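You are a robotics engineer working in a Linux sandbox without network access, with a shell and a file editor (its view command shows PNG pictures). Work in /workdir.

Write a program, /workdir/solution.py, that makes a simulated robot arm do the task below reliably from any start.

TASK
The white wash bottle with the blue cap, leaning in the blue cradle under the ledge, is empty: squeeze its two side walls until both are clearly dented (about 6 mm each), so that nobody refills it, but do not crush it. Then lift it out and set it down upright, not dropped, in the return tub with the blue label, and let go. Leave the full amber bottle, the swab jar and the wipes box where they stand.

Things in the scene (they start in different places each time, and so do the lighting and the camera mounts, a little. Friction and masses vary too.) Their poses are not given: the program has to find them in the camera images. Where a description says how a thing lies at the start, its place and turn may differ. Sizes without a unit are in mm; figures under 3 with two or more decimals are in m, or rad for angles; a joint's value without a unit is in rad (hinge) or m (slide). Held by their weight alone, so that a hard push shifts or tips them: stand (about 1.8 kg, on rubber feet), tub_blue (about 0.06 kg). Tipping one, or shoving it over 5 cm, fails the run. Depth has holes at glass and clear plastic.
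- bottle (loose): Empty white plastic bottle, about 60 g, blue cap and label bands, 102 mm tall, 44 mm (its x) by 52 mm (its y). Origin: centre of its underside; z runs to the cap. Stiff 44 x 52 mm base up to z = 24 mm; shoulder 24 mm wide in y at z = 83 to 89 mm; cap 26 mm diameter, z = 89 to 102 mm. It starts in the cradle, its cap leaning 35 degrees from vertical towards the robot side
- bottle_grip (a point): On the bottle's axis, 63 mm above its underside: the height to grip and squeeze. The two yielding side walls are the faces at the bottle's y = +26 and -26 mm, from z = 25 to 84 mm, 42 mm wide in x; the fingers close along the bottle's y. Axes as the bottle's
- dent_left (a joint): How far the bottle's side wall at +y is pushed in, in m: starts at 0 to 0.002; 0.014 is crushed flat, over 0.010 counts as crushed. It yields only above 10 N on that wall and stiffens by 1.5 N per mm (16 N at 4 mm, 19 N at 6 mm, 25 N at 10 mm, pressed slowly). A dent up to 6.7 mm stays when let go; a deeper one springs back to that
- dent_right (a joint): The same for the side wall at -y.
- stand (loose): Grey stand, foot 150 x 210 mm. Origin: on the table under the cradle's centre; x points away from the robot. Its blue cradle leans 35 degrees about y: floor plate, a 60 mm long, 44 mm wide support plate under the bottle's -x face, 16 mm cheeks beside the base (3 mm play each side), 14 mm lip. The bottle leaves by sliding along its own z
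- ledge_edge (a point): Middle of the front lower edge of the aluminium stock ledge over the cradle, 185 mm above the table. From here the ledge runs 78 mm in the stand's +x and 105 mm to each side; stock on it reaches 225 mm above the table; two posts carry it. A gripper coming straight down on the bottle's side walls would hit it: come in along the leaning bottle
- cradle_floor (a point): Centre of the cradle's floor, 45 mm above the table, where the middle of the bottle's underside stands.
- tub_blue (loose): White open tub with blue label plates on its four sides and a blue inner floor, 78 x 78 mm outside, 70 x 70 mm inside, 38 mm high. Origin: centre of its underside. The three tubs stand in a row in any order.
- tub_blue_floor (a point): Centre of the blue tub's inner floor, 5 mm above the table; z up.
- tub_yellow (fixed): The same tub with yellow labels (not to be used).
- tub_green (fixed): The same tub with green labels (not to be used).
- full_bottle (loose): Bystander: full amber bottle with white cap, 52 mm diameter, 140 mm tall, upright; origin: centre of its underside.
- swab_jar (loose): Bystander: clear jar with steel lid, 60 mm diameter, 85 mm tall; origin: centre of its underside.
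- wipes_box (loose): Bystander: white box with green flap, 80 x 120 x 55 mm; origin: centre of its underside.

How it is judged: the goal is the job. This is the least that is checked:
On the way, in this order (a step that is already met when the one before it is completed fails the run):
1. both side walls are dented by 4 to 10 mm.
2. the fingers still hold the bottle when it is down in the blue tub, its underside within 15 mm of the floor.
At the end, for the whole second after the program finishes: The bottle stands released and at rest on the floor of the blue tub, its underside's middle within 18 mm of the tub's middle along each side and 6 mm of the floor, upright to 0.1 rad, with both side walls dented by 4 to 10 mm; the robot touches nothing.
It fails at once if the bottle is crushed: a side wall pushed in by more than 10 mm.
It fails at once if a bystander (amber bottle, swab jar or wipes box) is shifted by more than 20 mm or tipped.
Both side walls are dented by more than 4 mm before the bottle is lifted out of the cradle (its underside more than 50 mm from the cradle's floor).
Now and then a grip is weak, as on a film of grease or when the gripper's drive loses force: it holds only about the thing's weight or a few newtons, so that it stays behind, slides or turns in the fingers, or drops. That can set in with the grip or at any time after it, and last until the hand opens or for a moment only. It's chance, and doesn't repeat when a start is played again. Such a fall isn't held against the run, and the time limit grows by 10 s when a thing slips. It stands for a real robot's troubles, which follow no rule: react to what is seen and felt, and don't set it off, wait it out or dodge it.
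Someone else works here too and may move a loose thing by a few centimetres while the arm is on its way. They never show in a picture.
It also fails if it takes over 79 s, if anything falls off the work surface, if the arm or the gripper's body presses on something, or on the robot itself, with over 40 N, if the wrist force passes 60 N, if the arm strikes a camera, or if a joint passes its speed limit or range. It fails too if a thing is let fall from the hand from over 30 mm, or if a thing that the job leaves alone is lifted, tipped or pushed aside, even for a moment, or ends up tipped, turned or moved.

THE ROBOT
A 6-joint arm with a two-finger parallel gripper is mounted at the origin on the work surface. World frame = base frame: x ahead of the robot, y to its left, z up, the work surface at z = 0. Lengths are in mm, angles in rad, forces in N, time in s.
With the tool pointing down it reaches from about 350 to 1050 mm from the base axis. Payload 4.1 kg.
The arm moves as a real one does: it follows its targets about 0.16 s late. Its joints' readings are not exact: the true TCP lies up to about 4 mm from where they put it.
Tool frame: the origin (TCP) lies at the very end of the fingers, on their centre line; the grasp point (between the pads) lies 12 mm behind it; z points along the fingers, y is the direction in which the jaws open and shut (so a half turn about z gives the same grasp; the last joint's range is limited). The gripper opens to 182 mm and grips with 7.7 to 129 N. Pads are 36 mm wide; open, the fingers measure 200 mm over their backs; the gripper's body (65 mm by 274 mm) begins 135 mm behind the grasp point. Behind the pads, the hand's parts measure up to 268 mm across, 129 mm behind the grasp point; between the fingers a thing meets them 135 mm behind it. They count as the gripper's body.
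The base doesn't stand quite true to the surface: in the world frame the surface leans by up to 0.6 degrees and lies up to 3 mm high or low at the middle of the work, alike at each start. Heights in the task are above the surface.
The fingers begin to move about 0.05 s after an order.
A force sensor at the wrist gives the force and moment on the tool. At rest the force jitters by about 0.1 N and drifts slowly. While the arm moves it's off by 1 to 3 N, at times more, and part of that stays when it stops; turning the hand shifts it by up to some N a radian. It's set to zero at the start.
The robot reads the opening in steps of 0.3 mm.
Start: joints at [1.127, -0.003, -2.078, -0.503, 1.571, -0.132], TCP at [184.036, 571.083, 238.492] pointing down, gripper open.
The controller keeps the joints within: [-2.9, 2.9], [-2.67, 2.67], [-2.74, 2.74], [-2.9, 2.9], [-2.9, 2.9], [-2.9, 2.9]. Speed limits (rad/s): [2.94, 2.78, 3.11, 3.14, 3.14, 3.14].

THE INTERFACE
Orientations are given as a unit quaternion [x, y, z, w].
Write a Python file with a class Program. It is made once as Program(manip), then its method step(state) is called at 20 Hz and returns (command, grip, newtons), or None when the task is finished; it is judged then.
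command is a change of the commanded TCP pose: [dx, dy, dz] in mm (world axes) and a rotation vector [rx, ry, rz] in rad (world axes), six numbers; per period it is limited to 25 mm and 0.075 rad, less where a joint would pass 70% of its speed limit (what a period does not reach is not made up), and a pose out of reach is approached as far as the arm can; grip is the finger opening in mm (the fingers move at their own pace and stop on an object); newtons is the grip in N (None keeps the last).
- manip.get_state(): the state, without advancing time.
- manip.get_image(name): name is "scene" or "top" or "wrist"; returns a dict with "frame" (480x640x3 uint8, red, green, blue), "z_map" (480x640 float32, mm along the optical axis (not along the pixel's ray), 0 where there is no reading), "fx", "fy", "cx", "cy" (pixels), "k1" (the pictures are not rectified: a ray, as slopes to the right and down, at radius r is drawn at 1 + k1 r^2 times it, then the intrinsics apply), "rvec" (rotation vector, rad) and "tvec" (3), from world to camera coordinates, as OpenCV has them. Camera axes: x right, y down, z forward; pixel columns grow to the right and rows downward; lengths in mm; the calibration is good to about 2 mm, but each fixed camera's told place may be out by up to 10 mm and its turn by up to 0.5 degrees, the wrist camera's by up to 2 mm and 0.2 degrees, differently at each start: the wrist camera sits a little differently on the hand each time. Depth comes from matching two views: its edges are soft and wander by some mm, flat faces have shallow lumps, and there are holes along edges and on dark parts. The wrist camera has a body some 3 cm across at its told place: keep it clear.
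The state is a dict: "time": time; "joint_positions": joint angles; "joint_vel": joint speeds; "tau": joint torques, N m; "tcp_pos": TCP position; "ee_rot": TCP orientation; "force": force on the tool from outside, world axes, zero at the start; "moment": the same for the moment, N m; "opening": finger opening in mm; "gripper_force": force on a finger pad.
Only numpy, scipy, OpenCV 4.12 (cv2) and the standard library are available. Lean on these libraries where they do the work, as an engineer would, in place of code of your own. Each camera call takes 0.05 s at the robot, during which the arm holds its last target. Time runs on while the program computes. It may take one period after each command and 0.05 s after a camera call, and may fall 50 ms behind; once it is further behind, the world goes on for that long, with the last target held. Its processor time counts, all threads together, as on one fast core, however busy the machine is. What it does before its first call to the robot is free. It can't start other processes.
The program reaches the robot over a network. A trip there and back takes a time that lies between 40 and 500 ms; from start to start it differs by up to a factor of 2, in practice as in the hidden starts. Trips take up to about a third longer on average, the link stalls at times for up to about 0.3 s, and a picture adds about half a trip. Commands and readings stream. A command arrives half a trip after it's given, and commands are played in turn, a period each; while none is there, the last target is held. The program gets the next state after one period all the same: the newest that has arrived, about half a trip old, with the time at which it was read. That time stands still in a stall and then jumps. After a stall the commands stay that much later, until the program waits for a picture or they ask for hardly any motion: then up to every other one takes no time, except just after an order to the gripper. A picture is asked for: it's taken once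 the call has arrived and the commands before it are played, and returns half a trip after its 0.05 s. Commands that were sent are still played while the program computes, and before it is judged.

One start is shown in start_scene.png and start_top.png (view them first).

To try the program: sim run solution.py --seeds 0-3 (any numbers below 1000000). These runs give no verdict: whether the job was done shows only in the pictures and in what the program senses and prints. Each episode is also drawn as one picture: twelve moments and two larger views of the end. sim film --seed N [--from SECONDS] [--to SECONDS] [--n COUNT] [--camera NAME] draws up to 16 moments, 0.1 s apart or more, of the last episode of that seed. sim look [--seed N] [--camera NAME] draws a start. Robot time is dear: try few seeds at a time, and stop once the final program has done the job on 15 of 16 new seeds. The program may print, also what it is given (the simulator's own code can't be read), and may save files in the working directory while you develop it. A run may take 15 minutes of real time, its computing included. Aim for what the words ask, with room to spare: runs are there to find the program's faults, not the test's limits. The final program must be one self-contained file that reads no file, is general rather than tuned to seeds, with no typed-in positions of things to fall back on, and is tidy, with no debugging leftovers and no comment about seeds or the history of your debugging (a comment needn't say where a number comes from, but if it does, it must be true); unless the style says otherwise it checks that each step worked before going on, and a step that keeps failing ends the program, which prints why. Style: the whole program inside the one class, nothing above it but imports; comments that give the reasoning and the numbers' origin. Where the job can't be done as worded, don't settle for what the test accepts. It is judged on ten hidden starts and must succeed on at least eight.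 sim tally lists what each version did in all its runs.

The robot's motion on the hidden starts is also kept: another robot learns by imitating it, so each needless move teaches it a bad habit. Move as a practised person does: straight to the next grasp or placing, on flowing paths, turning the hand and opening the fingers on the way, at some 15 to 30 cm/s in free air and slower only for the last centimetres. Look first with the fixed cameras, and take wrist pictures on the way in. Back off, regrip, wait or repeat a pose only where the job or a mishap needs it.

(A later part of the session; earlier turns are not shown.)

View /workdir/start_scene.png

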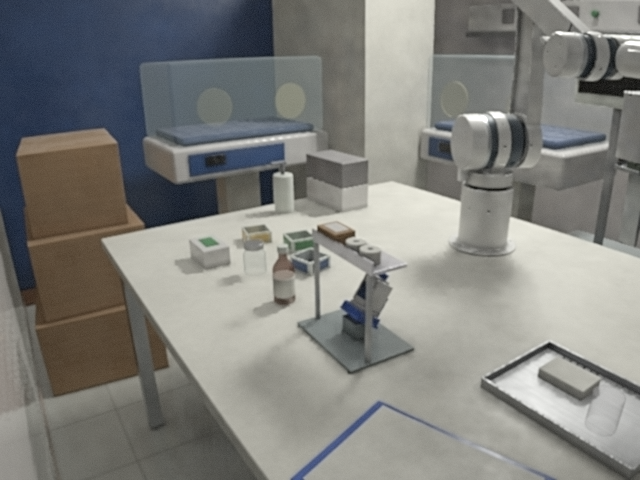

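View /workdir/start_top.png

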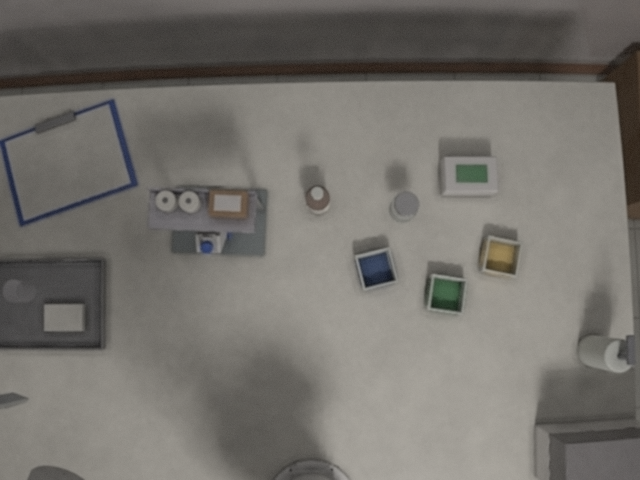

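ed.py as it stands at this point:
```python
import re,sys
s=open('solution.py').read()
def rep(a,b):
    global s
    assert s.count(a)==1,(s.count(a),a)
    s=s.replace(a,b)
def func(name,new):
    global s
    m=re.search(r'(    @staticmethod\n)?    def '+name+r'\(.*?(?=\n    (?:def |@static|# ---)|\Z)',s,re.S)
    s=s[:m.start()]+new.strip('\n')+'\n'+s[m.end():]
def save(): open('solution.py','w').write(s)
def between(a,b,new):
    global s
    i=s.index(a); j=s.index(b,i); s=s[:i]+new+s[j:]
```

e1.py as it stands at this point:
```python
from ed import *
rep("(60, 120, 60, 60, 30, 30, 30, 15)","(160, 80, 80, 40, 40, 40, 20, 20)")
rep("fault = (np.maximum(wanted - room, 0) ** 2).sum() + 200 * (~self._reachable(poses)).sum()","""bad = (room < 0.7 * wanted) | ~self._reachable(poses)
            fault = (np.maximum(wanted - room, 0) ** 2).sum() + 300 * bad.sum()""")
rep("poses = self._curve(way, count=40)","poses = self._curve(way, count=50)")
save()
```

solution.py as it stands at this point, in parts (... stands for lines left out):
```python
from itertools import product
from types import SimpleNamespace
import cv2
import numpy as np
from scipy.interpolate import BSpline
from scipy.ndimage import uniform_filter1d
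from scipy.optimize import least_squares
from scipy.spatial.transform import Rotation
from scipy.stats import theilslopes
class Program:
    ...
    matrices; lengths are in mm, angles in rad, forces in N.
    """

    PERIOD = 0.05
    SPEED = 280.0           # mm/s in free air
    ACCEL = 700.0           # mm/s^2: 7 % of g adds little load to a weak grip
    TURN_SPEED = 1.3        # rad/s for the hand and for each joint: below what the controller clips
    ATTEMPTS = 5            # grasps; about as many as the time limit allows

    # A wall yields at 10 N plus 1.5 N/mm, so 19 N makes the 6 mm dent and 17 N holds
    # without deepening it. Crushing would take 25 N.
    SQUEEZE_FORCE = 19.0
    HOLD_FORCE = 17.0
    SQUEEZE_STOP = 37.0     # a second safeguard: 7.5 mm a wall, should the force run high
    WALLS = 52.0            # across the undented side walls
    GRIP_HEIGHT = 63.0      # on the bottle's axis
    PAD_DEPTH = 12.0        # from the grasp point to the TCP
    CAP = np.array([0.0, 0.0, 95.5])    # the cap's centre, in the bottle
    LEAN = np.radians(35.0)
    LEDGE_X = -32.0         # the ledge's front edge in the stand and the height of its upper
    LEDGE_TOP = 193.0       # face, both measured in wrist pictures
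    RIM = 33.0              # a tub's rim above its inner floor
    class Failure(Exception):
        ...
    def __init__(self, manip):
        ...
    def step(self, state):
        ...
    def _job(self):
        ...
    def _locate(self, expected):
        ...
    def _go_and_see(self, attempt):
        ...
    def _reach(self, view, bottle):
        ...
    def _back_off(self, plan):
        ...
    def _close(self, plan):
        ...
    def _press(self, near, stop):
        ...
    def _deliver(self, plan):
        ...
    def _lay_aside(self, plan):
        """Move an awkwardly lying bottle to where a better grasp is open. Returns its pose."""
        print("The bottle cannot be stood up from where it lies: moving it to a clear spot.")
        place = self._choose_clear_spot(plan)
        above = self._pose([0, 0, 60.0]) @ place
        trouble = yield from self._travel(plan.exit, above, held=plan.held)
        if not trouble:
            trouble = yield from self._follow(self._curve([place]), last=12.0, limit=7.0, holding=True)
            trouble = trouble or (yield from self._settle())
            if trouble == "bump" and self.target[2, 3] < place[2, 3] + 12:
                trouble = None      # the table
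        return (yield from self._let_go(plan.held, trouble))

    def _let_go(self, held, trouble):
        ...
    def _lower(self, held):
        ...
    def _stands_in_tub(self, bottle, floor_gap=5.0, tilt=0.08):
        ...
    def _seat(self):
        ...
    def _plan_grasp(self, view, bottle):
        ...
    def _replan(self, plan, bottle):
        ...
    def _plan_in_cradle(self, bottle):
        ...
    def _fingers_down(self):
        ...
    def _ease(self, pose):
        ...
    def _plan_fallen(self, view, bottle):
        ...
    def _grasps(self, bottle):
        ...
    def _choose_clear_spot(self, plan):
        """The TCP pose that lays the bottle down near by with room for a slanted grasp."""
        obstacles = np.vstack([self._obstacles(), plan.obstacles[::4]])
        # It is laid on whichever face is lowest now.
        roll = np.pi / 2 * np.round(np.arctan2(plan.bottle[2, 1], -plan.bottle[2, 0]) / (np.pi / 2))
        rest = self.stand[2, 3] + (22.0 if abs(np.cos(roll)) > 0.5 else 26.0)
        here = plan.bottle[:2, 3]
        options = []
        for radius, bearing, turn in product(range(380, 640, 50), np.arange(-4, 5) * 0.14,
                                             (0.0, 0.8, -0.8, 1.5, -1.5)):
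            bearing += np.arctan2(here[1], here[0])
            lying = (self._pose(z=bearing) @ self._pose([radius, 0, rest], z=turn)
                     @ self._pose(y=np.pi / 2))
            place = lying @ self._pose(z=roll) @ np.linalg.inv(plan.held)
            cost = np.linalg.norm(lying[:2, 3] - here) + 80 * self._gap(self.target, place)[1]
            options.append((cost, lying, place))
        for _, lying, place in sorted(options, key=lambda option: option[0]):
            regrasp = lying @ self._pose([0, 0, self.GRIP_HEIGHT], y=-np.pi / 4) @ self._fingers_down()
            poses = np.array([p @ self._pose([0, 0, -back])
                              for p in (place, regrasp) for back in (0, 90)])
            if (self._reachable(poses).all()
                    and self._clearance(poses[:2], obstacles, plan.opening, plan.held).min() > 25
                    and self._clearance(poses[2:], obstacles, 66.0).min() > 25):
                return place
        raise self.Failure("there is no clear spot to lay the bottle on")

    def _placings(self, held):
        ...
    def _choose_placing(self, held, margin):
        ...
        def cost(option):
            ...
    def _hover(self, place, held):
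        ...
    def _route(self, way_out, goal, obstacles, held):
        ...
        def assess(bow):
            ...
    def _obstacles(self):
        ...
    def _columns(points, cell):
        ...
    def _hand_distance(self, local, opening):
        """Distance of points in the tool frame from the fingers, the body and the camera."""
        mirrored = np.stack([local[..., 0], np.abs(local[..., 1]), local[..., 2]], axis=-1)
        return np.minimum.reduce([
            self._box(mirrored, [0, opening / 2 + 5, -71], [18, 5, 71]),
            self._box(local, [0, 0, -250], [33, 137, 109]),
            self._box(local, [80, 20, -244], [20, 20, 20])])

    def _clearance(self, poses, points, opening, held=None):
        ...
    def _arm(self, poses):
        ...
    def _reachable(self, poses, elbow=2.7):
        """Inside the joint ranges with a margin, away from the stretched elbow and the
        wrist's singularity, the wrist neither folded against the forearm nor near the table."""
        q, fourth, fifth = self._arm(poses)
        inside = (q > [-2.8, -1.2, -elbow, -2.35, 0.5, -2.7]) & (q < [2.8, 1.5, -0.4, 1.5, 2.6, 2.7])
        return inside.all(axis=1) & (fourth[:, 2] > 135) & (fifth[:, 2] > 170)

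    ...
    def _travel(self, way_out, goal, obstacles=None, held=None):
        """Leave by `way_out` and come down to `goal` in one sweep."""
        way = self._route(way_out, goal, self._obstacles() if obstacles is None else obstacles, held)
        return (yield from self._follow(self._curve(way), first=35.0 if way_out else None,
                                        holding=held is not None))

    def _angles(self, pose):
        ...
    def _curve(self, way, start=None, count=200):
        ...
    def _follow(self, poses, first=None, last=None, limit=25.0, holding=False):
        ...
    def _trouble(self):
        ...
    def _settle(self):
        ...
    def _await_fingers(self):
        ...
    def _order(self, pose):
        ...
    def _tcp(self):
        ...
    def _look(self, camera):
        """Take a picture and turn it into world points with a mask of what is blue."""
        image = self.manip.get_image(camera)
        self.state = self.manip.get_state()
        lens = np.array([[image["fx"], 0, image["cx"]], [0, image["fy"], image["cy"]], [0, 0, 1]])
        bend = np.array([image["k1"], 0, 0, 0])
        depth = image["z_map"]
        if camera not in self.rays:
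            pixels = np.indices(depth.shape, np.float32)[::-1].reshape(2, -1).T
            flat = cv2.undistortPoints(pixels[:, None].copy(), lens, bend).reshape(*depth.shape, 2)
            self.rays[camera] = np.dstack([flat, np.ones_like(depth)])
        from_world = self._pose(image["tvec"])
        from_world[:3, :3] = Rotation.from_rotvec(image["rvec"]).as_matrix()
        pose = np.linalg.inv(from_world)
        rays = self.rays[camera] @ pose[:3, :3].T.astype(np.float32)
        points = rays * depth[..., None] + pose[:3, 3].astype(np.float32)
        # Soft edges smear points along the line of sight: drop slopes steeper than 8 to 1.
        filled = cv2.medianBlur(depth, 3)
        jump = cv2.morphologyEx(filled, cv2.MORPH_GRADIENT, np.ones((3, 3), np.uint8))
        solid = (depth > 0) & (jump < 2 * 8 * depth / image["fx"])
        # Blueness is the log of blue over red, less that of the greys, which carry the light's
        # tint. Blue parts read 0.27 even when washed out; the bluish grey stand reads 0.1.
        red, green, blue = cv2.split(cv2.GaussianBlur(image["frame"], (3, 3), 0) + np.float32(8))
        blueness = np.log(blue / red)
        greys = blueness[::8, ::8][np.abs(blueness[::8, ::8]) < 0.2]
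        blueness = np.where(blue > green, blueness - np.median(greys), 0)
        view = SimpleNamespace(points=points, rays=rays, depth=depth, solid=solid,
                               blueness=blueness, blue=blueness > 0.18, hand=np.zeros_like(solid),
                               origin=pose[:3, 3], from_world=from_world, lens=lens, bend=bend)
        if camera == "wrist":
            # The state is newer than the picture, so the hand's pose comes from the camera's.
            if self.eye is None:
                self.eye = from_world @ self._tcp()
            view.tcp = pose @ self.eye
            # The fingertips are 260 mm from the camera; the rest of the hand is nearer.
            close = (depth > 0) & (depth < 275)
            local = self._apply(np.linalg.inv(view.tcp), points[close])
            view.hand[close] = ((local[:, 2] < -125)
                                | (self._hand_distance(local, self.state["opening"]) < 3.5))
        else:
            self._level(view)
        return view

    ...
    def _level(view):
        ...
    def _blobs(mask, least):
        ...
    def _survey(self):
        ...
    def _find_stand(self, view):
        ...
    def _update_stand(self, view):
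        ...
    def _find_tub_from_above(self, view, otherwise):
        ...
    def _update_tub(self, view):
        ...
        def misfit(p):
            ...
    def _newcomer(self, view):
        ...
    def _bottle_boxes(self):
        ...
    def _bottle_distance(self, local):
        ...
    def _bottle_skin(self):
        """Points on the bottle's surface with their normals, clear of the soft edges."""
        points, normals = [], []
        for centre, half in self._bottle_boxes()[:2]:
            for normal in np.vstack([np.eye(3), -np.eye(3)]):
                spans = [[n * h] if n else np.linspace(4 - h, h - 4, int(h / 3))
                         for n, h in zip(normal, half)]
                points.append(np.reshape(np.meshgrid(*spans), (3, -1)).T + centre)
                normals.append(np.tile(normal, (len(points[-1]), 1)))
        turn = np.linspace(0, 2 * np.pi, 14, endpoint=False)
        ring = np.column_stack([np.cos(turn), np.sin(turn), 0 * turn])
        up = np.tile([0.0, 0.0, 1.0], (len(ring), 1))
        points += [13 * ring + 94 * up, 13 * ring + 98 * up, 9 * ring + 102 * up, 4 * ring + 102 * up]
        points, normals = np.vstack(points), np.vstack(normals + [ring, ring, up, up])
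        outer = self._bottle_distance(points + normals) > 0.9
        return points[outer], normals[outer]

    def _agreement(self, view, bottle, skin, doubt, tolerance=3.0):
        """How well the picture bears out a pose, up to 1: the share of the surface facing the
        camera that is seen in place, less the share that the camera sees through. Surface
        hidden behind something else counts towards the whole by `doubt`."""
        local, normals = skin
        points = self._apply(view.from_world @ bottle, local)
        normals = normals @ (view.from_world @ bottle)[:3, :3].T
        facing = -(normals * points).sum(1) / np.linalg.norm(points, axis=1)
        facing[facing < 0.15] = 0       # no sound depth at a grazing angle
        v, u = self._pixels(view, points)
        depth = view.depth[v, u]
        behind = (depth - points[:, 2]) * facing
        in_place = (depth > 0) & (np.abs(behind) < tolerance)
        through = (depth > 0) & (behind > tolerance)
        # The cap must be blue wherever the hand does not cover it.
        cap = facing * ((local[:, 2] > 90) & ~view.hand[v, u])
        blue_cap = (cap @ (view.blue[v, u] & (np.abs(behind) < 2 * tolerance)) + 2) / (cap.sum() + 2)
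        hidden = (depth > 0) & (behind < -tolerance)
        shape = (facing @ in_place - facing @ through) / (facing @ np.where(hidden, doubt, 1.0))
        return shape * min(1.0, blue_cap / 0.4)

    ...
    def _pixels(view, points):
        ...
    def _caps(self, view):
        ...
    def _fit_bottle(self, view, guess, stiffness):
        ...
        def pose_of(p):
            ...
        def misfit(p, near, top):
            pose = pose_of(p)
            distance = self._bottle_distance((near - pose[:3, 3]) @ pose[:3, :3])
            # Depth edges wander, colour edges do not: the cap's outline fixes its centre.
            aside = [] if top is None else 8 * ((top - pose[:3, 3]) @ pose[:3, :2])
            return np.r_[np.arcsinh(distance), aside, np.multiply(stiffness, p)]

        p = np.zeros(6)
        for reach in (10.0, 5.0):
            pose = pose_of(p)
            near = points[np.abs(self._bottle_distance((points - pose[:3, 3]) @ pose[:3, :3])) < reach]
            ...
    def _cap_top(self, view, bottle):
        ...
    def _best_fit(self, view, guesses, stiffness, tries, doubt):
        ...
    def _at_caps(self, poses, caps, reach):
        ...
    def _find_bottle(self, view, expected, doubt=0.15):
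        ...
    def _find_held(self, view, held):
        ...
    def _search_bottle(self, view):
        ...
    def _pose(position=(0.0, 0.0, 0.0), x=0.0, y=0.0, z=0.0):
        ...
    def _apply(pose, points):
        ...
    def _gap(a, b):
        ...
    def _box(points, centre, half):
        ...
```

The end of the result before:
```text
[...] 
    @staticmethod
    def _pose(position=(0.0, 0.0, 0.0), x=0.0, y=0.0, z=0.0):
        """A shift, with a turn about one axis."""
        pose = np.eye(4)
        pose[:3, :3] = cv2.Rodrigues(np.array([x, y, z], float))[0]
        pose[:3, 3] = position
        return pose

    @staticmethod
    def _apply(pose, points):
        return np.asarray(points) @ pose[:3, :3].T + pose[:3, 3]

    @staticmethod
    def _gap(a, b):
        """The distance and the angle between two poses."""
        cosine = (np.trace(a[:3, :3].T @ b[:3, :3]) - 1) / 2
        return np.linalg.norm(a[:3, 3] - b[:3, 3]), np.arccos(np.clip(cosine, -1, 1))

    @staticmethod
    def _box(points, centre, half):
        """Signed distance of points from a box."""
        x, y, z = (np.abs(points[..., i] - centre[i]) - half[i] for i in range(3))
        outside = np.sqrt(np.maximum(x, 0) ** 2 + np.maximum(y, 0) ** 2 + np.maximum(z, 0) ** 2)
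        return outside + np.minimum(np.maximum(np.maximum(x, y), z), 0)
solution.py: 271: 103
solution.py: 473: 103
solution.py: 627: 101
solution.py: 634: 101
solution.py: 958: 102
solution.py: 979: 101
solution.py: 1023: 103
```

```bash
cd /workdir; cat > e1.py <<'E'
from ed import *
rep("\n\n\n\n    def _tcp","\n\n    def _tcp")
rep("trouble = yield from self._follow(self._curve([place]), last=12.0, limit=7.0, holding=True)","down = self._curve([place])\n            trouble = yield from self._follow(down, last=12.0, limit=7.0, holding=True)")
rep("regrasp = lying @ self._pose([0, 0, self.GRIP_HEIGHT], y=-np.pi / 4) @ self._fingers_down()","regrasp = (lying @ self._pose([0, 0, self.GRIP_HEIGHT], y=-np.pi / 4)\n                       @ self._fingers_down())")
rep("inside = (q > [-2.8, -1.2, -elbow, -2.35, 0.5, -2.7]) & (q < [2.8, 1.5, -0.4, 1.5, 2.6, 2.7])","inside = ((q > [-2.8, -1.2, -elbow, -2.35, 0.5, -2.7])\n                  & (q < [2.8, 1.5, -0.4, 1.5, 2.6, 2.7]))")
rep("way = self._route(way_out, goal, self._obstacles() if obstacles is None else obstacles, held)","obstacles = self._obstacles() if obstacles is None else obstacles\n        way = self._route(way_out, goal, obstacles, held)")
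rep("points += [13 * ring + 94 * up, 13 * ring + 98 * up, 9 * ring + 102 * up, 4 * ring + 102 * up]","points += [r * ring + z * up for r, z in ((13, 94), (13, 98), (9, 102), (4, 102))]")
rep("blue_cap = (cap @ (view.blue[v, u] & (np.abs(behind) < 2 * tolerance)) + 2) / (cap.sum() + 2)","blue = view.blue[v, u] & (np.abs(behind) < 2 * tolerance)\n        blue_cap = (cap @ blue + 2) / (cap.sum() + 2)")
rep("near = points[np.abs(self._bottle_distance((points - pose[:3, 3]) @ pose[:3, :3])) < reach]","local = (points - pose[:3, 3]) @ pose[:3, :3]\n            near = points[np.abs(self._bottle_distance(local)) < reach]")
rep('''from the fingers, the body and the camera."""''','''from the fingers, the body and the camera
        (at the place on the hand that its calibration gives)."""''')
rep("# grasps; about as many as the time limit allows","# grasps before giving up")
rep("Blue parts read 0.27 even when washed out; the bluish grey stand reads 0.1.","Blue parts read about 0.27 even washed out, the bluish grey stand about 0.1.")
save()
E
python3 e1.py; awk 'length>100{print FNR": "length}' solution.py; sed -n 300,382p solution.py; sim run solution.py --seeds 1000-1007
```

```text
        for _ in range(3):
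            # The arm stops about 1 mm short of its target, and the pads let any excess slide.
            way = [self._pose([0, 0, h]) @ place for h in heights + [-1.5]]
            trouble = yield from self._follow(self._curve(way), last=10.0, limit=7.0, holding=True)
            trouble = trouble or (yield from self._settle())
            if trouble == "lost":
                return trouble, held
            if trouble == "bump" and abs(self.target[2, 3] - place[2, 3]) < 4.0:
                return None, held
            # No touch where one was due. A weak grip passes no force on, so look.
            yield from self._settle()
            view = self._look("wrist")
            seen = self._find_held(view, held)
            if seen is None:
                return "lost", held
            held = seen
            bottle = view.tcp @ held
            if self._stands_in_tub(bottle, floor_gap=2.5, tilt=0.12):
                return None, held
            if trouble == "bump" or bottle[2, 2] < np.cos(0.12):
                break
            place, heights = self._choose_placing(held, 15.0), []
        return "blocked", held

    def _stands_in_tub(self, bottle, floor_gap=5.0, tilt=0.08):
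        x, y, z = np.linalg.solve(self.tub, bottle)[:3, 3]
        return max(abs(x), abs(y)) < 16 and z < floor_gap and bottle[2, 2] > np.cos(tilt)

    # ------------------------------------------------------------------ planning

    def _seat(self):
        """The pose of a bottle that sits in the cradle."""
        return self.stand @ self._pose([0, 0, 45.0], y=-self.LEAN)

    def _plan_grasp(self, view, bottle):
        seat = self._seat()
        if bottle[:3, 0] @ seat[:3, 0] < 0:
            bottle = bottle @ self._pose(z=np.pi)       # it is the same after a half turn
        shift, turn = self._gap(seat, bottle)
        plan = self._plan_in_cradle(bottle) if shift < 35 and turn < 0.45 else None
        if plan is None and not self.dented:
            raise self.Failure("the bottle cannot be gripped in its cradle to dent it")
        return plan or self._plan_fallen(view, bottle)

    def _replan(self, plan, bottle):
        """The same grasp, moved to a newer sighting of the bottle."""
        move = bottle @ np.linalg.inv(plan.bottle)
        return SimpleNamespace(**{**vars(plan), "bottle": bottle,
                                  "entry": [move @ p for p in plan.entry],
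                                  "exit": [move @ p for p in plan.exit]})

    def _plan_in_cradle(self, bottle):
        """Come in along the bottle and draw it out the same way.

        A hand that leans like the bottle folds the elbow to its limit when the stand is
        near, so the hand is held more upright by as little as the arm needs. None if
        no angle both reaches and clears the ledge.
        """
        if self._gap(self._seat(), bottle)[1] < 0.1:
            # Seated: the long ledge gives a truer angle than the small bottle does.
            point = [0, 0, self.GRIP_HEIGHT]
            shift = self._apply(bottle, point) - self._apply(self._seat(), point)
            bottle = self._pose(shift) @ self._seat()
        # Once past the 16 mm cheeks, the bottle lifts off the support plate and straightens
        # up as it rises: (off the plate, along the axis, degrees straightened).
        way_out = [(0.5, 14, 0), (4, 28, 0), (7, 50, 3), (3, 76, 11), (-15, 105, 25)]
        ledge = self._apply(self.stand, [(self.LEDGE_X, y, 185.0) for y in range(-100, 101, 5)])
        for degrees in range(0, 56, 2):
            # Up to 10 degrees, moving out keeps the pads' lower corners off the support plate.
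            # Beyond, the fingers near the ledge: they grip higher, above the plate, and move in.
            upright, excess = np.radians(degrees), np.clip(degrees - 10, 0, 22)
            offset = 1.5 + self.PAD_DEPTH * np.sin(np.radians(min(degrees, 10))) - 0.45 * excess
            height = self.GRIP_HEIGHT + min(0.8 * excess, 14.0)
            grip = self._pose([offset, 0, height], y=upright) @ self._fingers_down()
            # From 84 mm back, the fingertips are 33 mm short of the cap.
            entry = [self._ease(bottle @ self._pose([0, 0, back]) @ grip)
                     for back in (84.0, 72.0, 50.0, 25.0)] + [bottle @ grip]
            leave = [bottle @ self._pose([x, 0, z], y=np.radians(a)) @ grip for x, z, a in way_out]
            poses = np.array(entry + leave)
            if self._reachable(poses).all() and self._clearance(poses, ledge, 40.0).min() > 4:
                return SimpleNamespace(bottle=bottle, entry=entry, exit=leave, opening=92.0,
                                       width=40.0, obstacles=None, placeable=True)
        return None
seed 1000: ran (16.86 s, 0.6 s of it while the program computed)
  peaks (forces smoothed over 0.04 s; joint_speed as a share of its limit): {'wrist_N': 5.15, 'joint_speed': 0.41}; upsets: ['tub_blue was moved 30 mm at 10.2 s']
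  printed:
    Done: the dented bottle stands in the blue tub.
seed 1001: ran (18.6 s, 0.42 s of it while the program computed)
  peaks (forces smoothed over 0.04 s; joint_speed as a share of its limit): {'wrist_N': 4.66, 'joint_speed': 0.42}; upsets: ['tub_blue was moved 31 mm at 11.9 s']
  printed:
    Done: the dented bottle stands in the blue tub.
seed 1002: ran (19.92 s, 0.5 s of it while the program computed)
  peaks (forces smoothed over 0.04 s; joint_speed as a share of its limit): {'wrist_N': 21.41, 'joint_speed': 0.42}
  printed:
    The bottle did not reach the tub's floor: lifting it again.
    Done: the dented bottle stands in the blue tub.
seed 1003: ran (15.92 s, 0.7 s of it while the program computed)
  peaks (forces smoothed over 0.04 s; joint_speed as a share of its limit): {'wrist_N': 5.85, 'joint_speed': 0.42}; upsets: ['tub_blue was moved 34 mm at 9.7 s']
  printed:
    Done: the dented bottle stands in the blue tub.
seed 1004: ran (15.87 s, 0.57 s of it while the program computed)
  peaks (forces smoothed over 0.04 s; joint_speed as a share of its limit): {'wrist_N': 6.39, 'joint_speed': 0.41}; upsets: ['tub_blue was moved 32 mm at 10.1 s']
  printed:
    Done: the dented bottle stands in the blue tub.
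seed 1005: ran (17.92 s, 0.59 s of it while the program computed)
  peaks (forces smoothed over 0.04 s; joint_speed as a share of its limit): {'wrist_N': 6.3, 'joint_speed': 0.41}
  printed:
    Done: the dented bottle stands in the blue tub.
seed 1006: ran (17.37 s, 0.29 s of it while the program computed)
  peaks (forces smoothed over 0.04 s; joint_speed as a share of its limit): {'wrist_N': 5.86, 'joint_speed': 0.42}; upsets: ['tub_blue was moved 27 mm at 10.6 s']
  printed:
    Done: the dented bottle stands in the blue tub.
seed 1007: ran (16.53 s, 0.57 s of it while the program computed)
  peaks (forces smoothed over 0.04 s; joint_speed as a share of its limit): {'wrist_N': 8.73, 'joint_speed': 0.42}; upsets: ['tub_blue was moved 19 mm at 4.1 s']
  printed:
    Done: the dented bottle stands in the blue tub.
seed 1000 drawn, picture: /workdir/pics/film_64_1000.png
seed 1001 drawn, picture: /workdir/pics/film_64_1001.png
seed 1002 drawn, picture: /workdir/pics/film_64_1002.png
seed 1003 drawn, picture: /workdir/pics/film_64_1003.png
seed 1004 drawn, picture: /workdir/pics/film_64_1004.png
seed 1005 drawn, picture: /workdir/pics/film_64_1005.png
seed 1006 drawn, picture: /workdir/pics/film_64_1006.png
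seed 1007 drawn, picture: /workdir/pics/film_64_1007.png
8 run
```

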